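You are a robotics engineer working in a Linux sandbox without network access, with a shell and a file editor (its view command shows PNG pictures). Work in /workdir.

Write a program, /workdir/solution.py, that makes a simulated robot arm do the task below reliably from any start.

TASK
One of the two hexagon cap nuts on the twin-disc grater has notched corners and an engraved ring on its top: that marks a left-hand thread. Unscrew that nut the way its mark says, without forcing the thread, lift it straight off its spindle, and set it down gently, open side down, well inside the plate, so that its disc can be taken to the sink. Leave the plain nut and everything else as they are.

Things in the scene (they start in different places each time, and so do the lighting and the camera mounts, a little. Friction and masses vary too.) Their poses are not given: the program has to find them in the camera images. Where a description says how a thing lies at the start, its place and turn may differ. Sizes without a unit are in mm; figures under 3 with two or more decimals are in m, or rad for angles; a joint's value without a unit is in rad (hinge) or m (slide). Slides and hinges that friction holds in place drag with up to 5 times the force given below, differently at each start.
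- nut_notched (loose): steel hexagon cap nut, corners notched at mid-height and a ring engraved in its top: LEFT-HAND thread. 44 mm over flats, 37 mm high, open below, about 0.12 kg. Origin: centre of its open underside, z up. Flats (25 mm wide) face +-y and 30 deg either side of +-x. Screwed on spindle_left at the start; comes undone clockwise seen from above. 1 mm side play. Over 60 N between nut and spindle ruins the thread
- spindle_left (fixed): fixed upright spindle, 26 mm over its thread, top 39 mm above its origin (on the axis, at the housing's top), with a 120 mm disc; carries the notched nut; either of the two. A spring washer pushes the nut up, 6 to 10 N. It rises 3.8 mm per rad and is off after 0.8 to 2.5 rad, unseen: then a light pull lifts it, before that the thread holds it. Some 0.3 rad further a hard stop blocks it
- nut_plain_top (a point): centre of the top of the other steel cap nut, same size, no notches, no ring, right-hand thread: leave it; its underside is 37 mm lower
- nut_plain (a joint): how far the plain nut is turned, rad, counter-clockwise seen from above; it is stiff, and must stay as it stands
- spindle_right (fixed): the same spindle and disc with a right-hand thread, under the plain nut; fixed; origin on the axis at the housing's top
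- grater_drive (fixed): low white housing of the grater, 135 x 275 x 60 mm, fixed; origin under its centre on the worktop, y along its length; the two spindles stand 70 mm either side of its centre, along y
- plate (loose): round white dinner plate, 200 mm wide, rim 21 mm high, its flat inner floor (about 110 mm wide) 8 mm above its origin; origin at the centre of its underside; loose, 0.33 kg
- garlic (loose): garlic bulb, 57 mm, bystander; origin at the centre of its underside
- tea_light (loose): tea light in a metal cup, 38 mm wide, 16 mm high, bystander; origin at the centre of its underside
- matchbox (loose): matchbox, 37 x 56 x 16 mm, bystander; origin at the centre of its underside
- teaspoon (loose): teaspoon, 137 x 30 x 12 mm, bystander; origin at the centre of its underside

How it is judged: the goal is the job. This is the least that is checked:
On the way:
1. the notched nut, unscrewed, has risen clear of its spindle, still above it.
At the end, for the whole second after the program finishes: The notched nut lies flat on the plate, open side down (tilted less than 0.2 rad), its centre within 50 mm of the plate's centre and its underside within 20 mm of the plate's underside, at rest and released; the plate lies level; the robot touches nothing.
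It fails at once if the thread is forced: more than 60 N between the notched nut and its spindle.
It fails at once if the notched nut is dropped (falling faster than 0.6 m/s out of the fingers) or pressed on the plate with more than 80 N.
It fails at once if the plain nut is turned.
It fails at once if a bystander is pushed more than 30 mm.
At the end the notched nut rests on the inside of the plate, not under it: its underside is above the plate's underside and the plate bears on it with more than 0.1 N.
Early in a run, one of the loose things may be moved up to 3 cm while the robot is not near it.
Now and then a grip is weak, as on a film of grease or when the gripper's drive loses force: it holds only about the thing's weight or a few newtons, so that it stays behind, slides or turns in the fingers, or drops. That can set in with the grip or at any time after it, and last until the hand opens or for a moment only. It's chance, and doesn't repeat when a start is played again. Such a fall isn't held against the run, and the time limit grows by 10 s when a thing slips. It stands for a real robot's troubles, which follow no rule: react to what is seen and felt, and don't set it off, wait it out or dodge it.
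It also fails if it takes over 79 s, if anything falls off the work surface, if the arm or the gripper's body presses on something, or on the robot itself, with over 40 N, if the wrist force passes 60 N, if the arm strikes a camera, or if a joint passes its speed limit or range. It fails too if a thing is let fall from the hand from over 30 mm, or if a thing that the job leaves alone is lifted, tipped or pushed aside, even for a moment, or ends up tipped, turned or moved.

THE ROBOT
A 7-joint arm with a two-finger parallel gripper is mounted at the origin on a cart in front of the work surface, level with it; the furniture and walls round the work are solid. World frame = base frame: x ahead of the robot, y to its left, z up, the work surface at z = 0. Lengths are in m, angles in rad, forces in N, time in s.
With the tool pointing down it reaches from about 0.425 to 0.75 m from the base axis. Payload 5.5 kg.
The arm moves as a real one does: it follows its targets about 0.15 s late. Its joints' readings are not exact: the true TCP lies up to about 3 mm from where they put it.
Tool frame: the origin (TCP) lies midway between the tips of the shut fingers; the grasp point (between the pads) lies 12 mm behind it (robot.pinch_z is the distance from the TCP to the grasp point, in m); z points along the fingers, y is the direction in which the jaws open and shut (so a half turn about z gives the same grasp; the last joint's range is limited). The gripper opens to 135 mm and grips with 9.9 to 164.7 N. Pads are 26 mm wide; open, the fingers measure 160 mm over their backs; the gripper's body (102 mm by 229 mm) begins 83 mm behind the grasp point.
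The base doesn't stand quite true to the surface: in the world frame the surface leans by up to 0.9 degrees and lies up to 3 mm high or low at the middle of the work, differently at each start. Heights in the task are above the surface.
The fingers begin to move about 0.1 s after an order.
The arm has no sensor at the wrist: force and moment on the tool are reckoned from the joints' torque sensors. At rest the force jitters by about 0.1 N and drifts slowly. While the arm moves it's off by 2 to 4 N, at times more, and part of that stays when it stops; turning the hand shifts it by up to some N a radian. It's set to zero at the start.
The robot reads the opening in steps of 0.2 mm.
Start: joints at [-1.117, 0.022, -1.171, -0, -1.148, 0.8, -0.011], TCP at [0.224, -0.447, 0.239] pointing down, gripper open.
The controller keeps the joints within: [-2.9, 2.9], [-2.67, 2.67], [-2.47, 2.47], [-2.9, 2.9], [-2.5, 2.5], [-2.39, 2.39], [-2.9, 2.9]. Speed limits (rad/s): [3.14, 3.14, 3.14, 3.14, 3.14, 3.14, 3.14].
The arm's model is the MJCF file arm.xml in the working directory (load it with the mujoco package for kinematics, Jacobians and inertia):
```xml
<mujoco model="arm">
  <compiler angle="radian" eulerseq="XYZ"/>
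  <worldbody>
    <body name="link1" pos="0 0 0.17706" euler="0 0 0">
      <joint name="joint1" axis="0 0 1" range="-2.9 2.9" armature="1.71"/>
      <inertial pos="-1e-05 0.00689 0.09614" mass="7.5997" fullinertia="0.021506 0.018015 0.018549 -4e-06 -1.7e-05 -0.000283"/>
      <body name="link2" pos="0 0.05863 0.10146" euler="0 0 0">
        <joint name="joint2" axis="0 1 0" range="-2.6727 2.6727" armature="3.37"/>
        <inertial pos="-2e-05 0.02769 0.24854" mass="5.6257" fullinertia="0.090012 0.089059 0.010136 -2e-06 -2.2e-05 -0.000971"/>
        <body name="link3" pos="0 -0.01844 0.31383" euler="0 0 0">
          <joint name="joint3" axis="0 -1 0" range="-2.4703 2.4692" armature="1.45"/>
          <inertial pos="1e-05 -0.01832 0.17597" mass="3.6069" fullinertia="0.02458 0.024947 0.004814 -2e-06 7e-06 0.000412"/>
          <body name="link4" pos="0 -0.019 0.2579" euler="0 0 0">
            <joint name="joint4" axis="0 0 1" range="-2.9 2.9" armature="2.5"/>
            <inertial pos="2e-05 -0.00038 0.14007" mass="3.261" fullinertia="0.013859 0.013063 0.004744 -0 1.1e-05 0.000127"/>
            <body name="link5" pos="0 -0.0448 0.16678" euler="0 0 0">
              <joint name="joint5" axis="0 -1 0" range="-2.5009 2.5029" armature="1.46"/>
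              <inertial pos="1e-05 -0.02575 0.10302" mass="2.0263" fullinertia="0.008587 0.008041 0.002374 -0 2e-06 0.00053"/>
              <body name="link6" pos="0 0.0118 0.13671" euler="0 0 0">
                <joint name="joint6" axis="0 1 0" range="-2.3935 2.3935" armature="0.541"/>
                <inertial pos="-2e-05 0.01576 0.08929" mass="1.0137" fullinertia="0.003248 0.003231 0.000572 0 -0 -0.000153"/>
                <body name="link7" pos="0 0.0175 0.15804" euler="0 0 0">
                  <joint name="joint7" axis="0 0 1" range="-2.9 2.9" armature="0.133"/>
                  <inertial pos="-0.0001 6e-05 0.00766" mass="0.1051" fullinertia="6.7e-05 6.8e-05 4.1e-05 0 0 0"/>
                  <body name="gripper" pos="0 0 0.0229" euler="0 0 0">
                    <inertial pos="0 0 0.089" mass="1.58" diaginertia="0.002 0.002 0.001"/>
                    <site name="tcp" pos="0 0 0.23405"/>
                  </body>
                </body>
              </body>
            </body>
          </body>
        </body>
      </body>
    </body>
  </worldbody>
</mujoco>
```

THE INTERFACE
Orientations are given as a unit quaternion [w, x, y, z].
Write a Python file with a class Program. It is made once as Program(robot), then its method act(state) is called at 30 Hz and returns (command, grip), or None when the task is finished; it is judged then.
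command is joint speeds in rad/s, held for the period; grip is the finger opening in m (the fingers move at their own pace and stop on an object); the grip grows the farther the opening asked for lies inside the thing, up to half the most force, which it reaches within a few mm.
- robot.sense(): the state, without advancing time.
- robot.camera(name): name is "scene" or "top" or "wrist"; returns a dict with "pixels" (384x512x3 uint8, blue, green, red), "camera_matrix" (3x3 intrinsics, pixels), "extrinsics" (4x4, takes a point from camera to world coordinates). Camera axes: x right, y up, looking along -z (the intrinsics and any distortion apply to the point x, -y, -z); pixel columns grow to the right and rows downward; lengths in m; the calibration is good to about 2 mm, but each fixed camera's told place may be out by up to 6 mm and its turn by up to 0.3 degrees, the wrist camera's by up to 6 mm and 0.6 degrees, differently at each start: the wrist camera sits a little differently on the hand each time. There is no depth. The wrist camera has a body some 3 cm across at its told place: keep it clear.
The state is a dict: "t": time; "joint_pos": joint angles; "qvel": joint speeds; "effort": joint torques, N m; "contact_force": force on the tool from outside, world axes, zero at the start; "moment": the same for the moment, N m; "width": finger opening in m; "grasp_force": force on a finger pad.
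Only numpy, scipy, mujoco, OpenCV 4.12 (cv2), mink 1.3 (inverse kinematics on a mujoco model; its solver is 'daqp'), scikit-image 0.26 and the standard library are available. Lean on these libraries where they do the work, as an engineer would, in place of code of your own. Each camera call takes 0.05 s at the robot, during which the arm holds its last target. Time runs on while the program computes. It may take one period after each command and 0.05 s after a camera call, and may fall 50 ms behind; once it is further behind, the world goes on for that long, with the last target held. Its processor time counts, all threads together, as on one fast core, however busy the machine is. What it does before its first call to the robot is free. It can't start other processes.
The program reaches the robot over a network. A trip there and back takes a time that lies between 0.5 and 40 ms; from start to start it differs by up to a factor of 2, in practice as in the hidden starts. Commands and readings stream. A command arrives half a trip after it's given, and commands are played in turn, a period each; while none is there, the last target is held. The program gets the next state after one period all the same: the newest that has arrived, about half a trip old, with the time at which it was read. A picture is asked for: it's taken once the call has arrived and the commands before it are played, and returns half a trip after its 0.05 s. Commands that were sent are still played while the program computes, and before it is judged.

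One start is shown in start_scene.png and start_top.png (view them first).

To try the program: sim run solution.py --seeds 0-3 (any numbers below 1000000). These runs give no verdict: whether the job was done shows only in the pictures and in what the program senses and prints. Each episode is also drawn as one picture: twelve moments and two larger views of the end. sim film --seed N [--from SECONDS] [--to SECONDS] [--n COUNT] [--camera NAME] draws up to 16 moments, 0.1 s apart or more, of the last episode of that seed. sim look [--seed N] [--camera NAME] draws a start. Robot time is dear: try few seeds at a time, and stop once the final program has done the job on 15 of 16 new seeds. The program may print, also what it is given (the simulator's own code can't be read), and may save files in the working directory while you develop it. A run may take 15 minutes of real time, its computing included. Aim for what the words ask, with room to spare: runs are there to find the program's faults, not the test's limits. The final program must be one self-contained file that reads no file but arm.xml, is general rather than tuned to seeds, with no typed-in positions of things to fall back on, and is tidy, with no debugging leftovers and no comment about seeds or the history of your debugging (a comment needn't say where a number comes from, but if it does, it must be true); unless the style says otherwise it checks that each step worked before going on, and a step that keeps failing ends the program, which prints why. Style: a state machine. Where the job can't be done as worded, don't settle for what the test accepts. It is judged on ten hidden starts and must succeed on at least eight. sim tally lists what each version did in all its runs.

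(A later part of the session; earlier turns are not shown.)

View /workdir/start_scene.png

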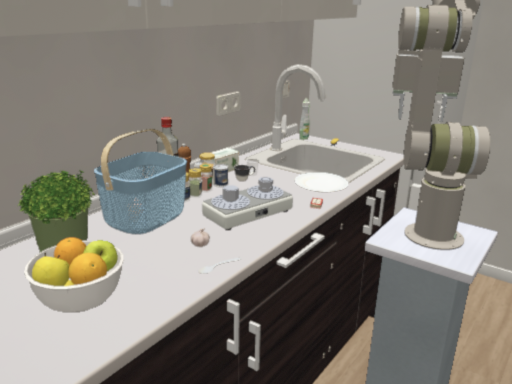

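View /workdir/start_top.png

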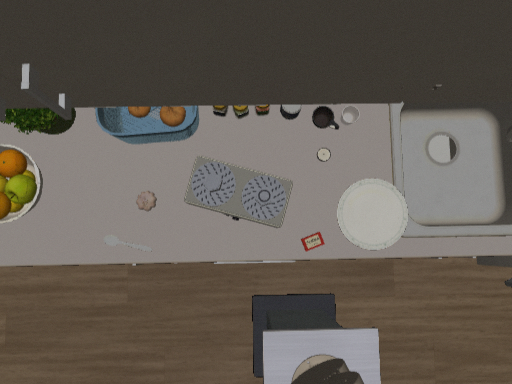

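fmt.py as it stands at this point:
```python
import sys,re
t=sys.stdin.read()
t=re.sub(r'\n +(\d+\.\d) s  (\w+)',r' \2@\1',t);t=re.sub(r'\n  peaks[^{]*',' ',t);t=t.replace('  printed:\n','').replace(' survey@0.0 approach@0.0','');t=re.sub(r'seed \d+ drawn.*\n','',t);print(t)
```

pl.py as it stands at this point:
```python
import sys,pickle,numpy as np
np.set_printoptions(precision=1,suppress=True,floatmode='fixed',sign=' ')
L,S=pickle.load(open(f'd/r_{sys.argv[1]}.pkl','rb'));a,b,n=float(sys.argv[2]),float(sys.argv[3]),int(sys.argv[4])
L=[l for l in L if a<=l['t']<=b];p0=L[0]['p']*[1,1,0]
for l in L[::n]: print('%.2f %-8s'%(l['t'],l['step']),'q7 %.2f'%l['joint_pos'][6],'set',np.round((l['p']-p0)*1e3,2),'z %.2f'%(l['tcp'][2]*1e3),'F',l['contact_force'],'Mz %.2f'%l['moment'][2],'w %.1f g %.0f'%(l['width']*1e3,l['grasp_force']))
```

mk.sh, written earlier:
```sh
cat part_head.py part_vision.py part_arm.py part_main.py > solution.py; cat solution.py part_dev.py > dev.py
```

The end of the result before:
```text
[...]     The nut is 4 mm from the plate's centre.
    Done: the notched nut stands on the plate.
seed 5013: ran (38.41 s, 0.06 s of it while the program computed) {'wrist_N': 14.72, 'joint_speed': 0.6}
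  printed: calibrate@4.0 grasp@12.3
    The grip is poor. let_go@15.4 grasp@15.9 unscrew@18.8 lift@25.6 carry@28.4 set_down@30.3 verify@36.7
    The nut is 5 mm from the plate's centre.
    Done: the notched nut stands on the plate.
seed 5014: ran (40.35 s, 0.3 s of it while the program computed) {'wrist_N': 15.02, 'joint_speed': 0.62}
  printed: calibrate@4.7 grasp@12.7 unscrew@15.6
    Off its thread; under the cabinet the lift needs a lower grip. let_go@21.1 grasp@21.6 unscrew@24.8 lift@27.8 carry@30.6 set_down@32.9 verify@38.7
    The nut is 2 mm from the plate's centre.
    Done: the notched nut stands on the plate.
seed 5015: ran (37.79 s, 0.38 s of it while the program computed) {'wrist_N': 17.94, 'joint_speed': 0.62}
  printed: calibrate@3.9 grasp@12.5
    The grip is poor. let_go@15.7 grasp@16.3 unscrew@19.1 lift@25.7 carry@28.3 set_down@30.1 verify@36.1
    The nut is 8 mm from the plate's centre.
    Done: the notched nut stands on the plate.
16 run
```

```bash
cd /workdir; python -c "
import cv2,numpy as np,re
f=re.findall(r'picture: (\S+)',open('final.txt').read())
im=[cv2.resize(cv2.imread(x)[675:],(600,225),interpolation=cv2.INTER_AREA) for x in f];im+=[im[0]*0]*2
cv2.imwrite('m.png',np.vstack([np.hstack(im[3*i:3*i+3]) for i in range(6)]))"
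sim run dev.py --seeds 5002 | tee o.txt | python fmt.py; n=$(grep -o 'log .....' o.txt | cut -c5-); python pl.py $n 14.5 27 7
```

View /workdir/m.png

```text
seed 5002: ran (44.7 s, 0.23 s of it while the program computed) {'wrist_N': 31.87, 'joint_speed': 0.62}
    log c78b5 calibrate@4.6 grasp@12.1 unscrew@14.9
    Off its thread; under the cabinet the lift needs a lower grip. let_go@24.4 grasp@24.9 unscrew@28.1 lift@31.3 carry@34.1 set_down@36.1 verify@42.8
    The nut is 6 mm from the plate's centre.
    Done: the notched nut stands on the plate.
    level 0.0013 cam [1.4 2.  2.1] held [  0.7  -0.3 -31.5]
1 run

14.51 grasp    q7 -1.30 set [  0.0   0.0  91.8] z 93.20 F [ 5.4 -7.2 -0.1] Mz 1.25 w 44.1 g 2
14.74 grasp    q7 -1.30 set [  0.0   0.0  91.8] z 93.24 F [10.1 -6.1 -0.6] Mz 1.24 w 43.4 g 82
15.04 unscrew  q7 -1.30 set [  0.0   0.0  91.9] z 93.25 F [10.2 -6.0 -0.7] Mz 1.26 w 43.4 g 82
15.28 unscrew  q7 -1.30 set [  0.0   0.0  92.3] z 93.24 F [10.1 -6.0 -0.6] Mz 1.25 w 43.4 g 82
15.51 unscrew  q7 -1.30 set [  0.0   0.0  92.7] z 93.15 F [10.8 -4.9  1.2] Mz 1.23 w 43.4 g 82
15.74 unscrew  q7 -1.30 set [  0.0   0.0  93.1] z 93.32 F [11.7 -3.3 -4.0] Mz 1.15 w 43.4 g 82
15.97 unscrew  q7 -1.30 set [  0.0   0.0  93.5] z 93.37 F [11.7 -0.8 -5.4] Mz 1.13 w 43.4 g 82
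16.21 unscrew  q7 -1.30 set [  0.0   0.0  93.9] z 93.39 F [12.5 -0.7 -6.2] Mz 1.12 w 43.4 g 82
16.44 unscrew  q7 -1.30 set [  0.0   0.0  94.2] z 93.41 F [12.9 -0.8 -6.9] Mz 1.14 w 43.4 g 82
16.68 unscrew  q7 -1.30 set [  0.0   0.0  94.7] z 93.43 F [12.5 -0.8 -6.9] Mz 1.15 w 43.4 g 82
16.91 unscrew  q7 -1.29 set [  0.0   0.0  95.0] z 93.47 F [12.0 -1.6 -6.5] Mz 1.14 w 43.4 g 82
17.14 unscrew  q7 -1.29 set [  0.0   0.0  95.4] z 93.53 F [12.0 -1.3 -6.4] Mz 1.15 w 43.4 g 82
17.38 unscrew  q7 -1.28 set [  0.0   0.0  95.8] z 93.59 F [11.4 -1.7 -6.1] Mz 1.17 w 43.4 g 82
17.61 unscrew  q7 -1.28 set [  0.0   0.0  96.2] z 93.97 F [11.3 -1.6 -7.4] Mz 1.20 w 43.4 g 82
17.84 unscrew  q7 -1.26 set [  0.0   0.0  96.6] z 94.21 F [ 11.9   0.2 -11.2] Mz 1.35 w 43.4 g 82
18.07 unscrew  q7 -1.21 set [  0.0   0.0  97.0] z 94.43 F [ 8.1  0.7 -9.0] Mz 1.22 w 43.4 g 82
18.31 unscrew  q7 -1.16 set [  0.0   0.0  97.4] z 94.63 F [ 8.0  0.8 -9.3] Mz 1.28 w 43.4 g 82
18.54 unscrew  q7 -1.11 set [  0.0   0.0  97.8] z 94.81 F [ 8.2  0.7 -9.6] Mz 1.39 w 43.4 g 82
18.77 unscrew  q7 -1.07 set [  0.0   0.0  98.2] z 95.00 F [  6.0   0.1 -10.0] Mz 1.32 w 43.4 g 82
19.01 unscrew  q7 -1.01 set [  0.0   0.0  98.6] z 95.25 F [ 6.8 -2.2 -8.1] Mz 1.36 w 43.4 g 82
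19.24 unscrew  q7 -0.96 set [  0.0   0.0  99.0] z 95.58 F [  3.8   1.0 -12.5] Mz 1.38 w 43.4 g 82
19.48 unscrew  q7 -0.88 set [-0.0  0.0 99.4] z 95.97 F [ -1.6   8.6 -11.3] Mz 1.41 w 43.4 g 82
19.71 unscrew  q7 -0.81 set [-0.1  0.2 99.8] z 96.18 F [ -2.3  14.6 -13.6] Mz 1.47 w 43.4 g 82
19.94 unscrew  q7 -0.71 set [ -0.2   0.4 100.0] z 96.50 F [ 19.1   0.2 -25.5] Mz 1.21 w 43.4 g 82
20.18 unscrew  q7 -0.57 set [ -0.2   0.4 100.1] z 96.58 F [ 16.8   2.2 -30.2] Mz 1.24 w 43.4 g 82
20.41 unscrew  q7 -0.41 set [ -0.2   0.4 100.2] z 96.68 F [  8.8   1.9 -13.1] Mz 1.27 w 43.4 g 82
20.64 unscrew  q7 -0.28 set [ -0.2   0.4 100.6] z 97.03 F [  3.8   3.6 -14.6] Mz 1.21 w 43.4 g 82
20.88 unscrew  q7 -0.17 set [ -0.2   0.4 101.0] z 97.46 F [  4.2   0.7 -11.2] Mz 1.17 w 43.4 g 82
21.11 unscrew  q7 -0.08 set [ -0.2   0.4 101.4] z 97.86 F [  5.9   0.2 -17.7] Mz 1.02 w 43.4 g 82
21.34 unscrew  q7 0.02 set [ -0.2   0.4 101.7] z 98.26 F [  4.7  -1.2 -13.0] Mz 0.90 w 43.4 g 82
21.57 unscrew  q7 0.13 set [ -0.2   0.4 102.1] z 98.66 F [  0.5   0.3 -11.9] Mz 0.97 w 43.4 g 82
21.81 unscrew  q7 0.22 set [ -0.2   0.4 102.5] z 99.04 F [ -2.0   5.2 -11.3] Mz 0.95 w 43.4 g 82
22.04 unscrew  q7 0.29 set [ -0.3   0.5 102.9] z 99.48 F [ -3.6   8.0 -10.6] Mz 0.92 w 43.4 g 82
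22.27 unscrew  q7 0.36 set [ -0.5   0.7 103.3] z 99.97 F [ -3.0  12.4 -15.3] Mz 0.94 w 43.4 g 82
22.51 unscrew  q7 0.47 set [ -0.6   0.9 103.7] z 101.84 F [-3.6  6.7 -3.7] Mz 0.68 w 43.4 g 82
22.74 unscrew  q7 0.50 set [ -0.7   0.9 104.1] z 102.70 F [-3.7  5.2 -2.5] Mz 0.72 w 43.4 g 82
22.98 unscrew  q7 0.50 set [ -0.8   1.0 104.5] z 103.02 F [-3.0  5.3 -3.1] Mz 0.73 w 43.4 g 82
23.21 unscrew  q7 0.50 set [ -0.8   1.1 104.9] z 103.40 F [-3.0  5.6 -3.1] Mz 0.74 w 43.4 g 82
23.44 unscrew  q7 0.50 set [ -0.9   1.2 105.3] z 103.79 F [-2.7  5.8 -3.2] Mz 0.74 w 43.4 g 82
23.68 unscrew  q7 0.50 set [ -1.0   1.2 105.7] z 104.19 F [-2.4  5.9 -3.5] Mz 0.75 w 43.4 g 82
23.91 unscrew  q7 0.50 set [ -1.0   1.3 106.1] z 104.57 F [-2.0  6.1 -3.9] Mz 0.74 w 43.4 g 82
24.14 unscrew  q7 0.50 set [ -1.0   1.3 106.0] z 104.85 F [-2.1  6.2 -4.2] Mz 0.73 w 43.4 g 82
24.45 let_go   q7 0.50 set [ -1.0   1.3 102.1] z 104.86 F [-2.1  6.3 -4.3] Mz 0.76 w 43.4 g 82
24.68 let_go   q7 0.50 set [ -1.0   1.3 102.1] z 104.99 F [-1.5 -7.5 -1.7] Mz 0.67 w 58.8 g 0
24.92 let_go   q7 0.50 set [ -1.0   1.3 102.1] z 105.63 F [-0.5 -7.4 -1.2] Mz 0.58 w 66.0 g 0
25.15 grasp    q7 0.50 set [ -1.0   1.3 102.1] z 104.53 F [-0.4 -7.5 -1.6] Mz 0.58 w 66.0 g 0
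25.45 grasp    q7 0.50 set [ -1.0   1.3 102.1] z 104.28 F [-0.1 -7.4 -1.6] Mz 0.56 w 66.0 g 0
25.68 grasp    q7 0.50 set [  0.2  -0.5 102.0] z 103.66 F [ 0.5 -7.5 -1.6] Mz 0.49 w 66.0 g 0
25.92 grasp    q7 0.51 set [ 0.2 -0.5 80.7] z 100.37 F [-0.4 -7.8  0.7] Mz 0.60 w 59.0 g 0
26.15 grasp    q7 0.51 set [ 0.2 -0.5 68.4] z 77.29 F [ 0.8 -7.5 -2.4] Mz 0.47 w 58.0 g 0
26.38 grasp    q7 0.51 set [ 0.2 -0.5 84.9] z 70.19 F [ 0.9 -6.6 -0.2] Mz 0.54 w 58.0 g 0
26.62 grasp    q7 0.51 set [ 0.2 -0.5 85.9] z 78.88 F [-0.9 -5.8  0.5] Mz 0.52 w 58.0 g 0
26.92 grasp    q7 0.51 set [ 0.1 -0.5 86.4] z 85.40 F [-0.0 -5.8 -0.6] Mz 0.44 w 58.0 g 0
```

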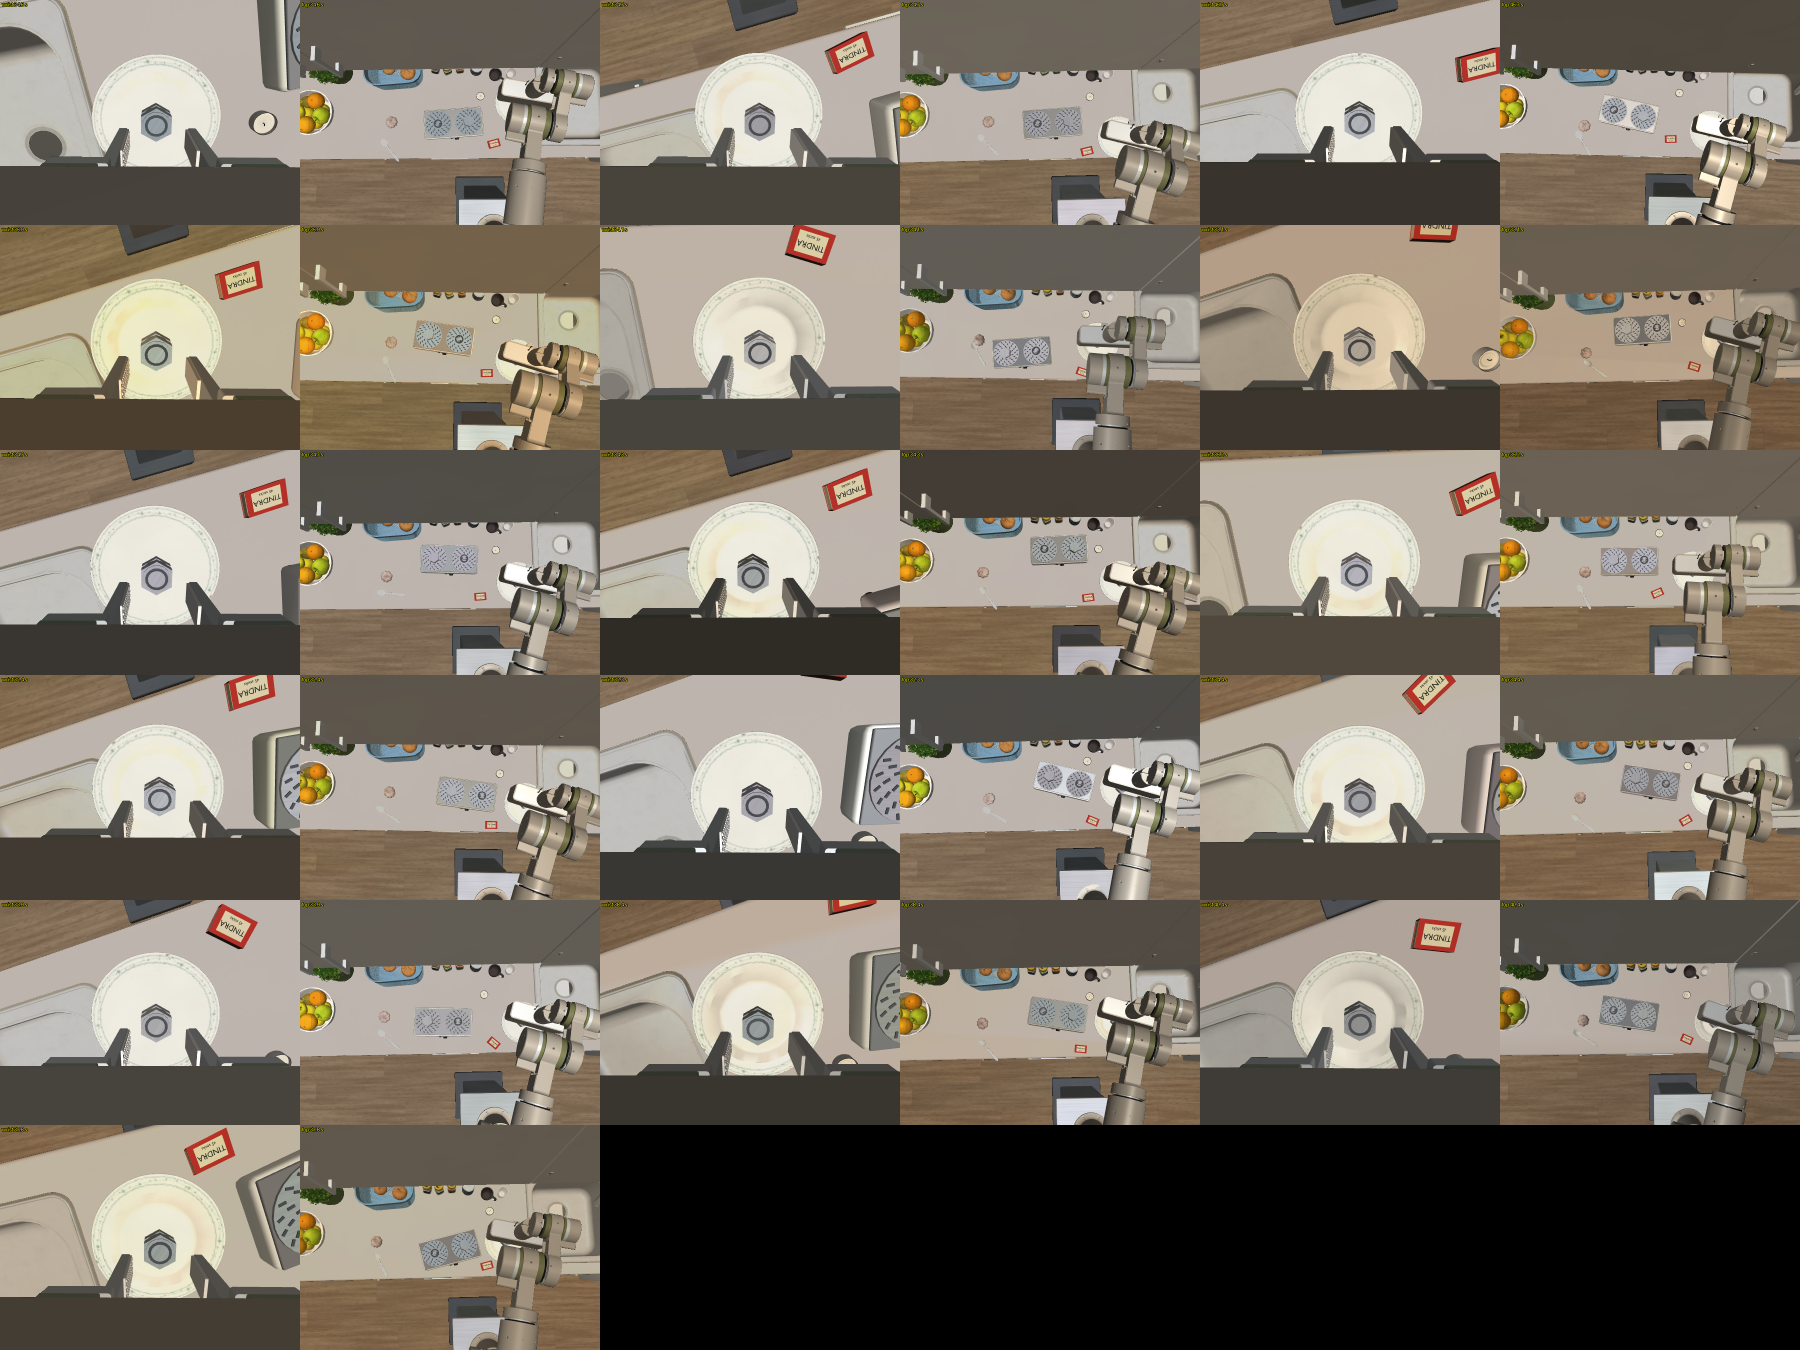

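```bash
cd /workdir; mkdir -p scratch; mv k*.py t[ev]*.py part_*.py probe*.py vis.py dev.py pl.py fmt.py mk.sh m.png m2.png o.txt final.txt d looks scratch/; rm -rf __pycache__; ls; sim tally
```

```text
arm.xml
pics
scratch
solution.py
start_scene.png
start_top.png
version 1, probe.py: 2 runs, on seeds 0-1; peak wrist force 0 N, highest fall 0 mm, largest shift of a thing to be left alone 0 mm
version 2, probe.py: 2 runs, on seeds 0-1; peak wrist force 2 N, highest fall 0 mm, largest shift of a thing to be left alone 0 mm
version 3, probe2.py: 10 runs, on seeds 102,116,148,156,167,175-176,188,194,196; peak wrist force 0 N, highest fall 0 mm, largest shift of a thing to be left alone 0 mm
version 4, dev.py: 2 runs, on seeds 0-1; peak wrist force 25 N, highest fall 1 mm, largest shift of a thing to be left alone 0 mm
version 5, dev.py: 4 runs, on seeds 2,102,175,196; peak wrist force 16 N, highest fall 0 mm, largest shift of a thing to be left alone 0 mm
version 6, dev.py: 6 runs, on seeds 3-7,102; peak wrist force 19 N, highest fall 0 mm, largest shift of a thing to be left alone 0 mm
version 7, test.py: 2 runs, on seeds 3,196; peak wrist force 22 N, highest fall 0 mm, largest shift of a thing to be left alone 0 mm
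version 8, dev.py: 12 runs, on seeds 10-21; peak wrist force 29 N, highest fall 0 mm, largest shift of a thing to be left alone 0 mm
version 9, test.py: 2 runs, on seeds 12,156; peak wrist force 17 N, highest fall 0 mm, largest shift of a thing to be left alone 0 mm
version 10, solution.py as it stands: 16 runs, on seeds 5000-5015; peak wrist force 37 N, highest fall 0 mm, largest shift of a thing to be left alone 0 mm
version 11, dev.py: 1 runs, on seeds 5002; peak wrist force 32 N, highest fall 0 mm, largest shift of a thing to be left alone 0 mm
```

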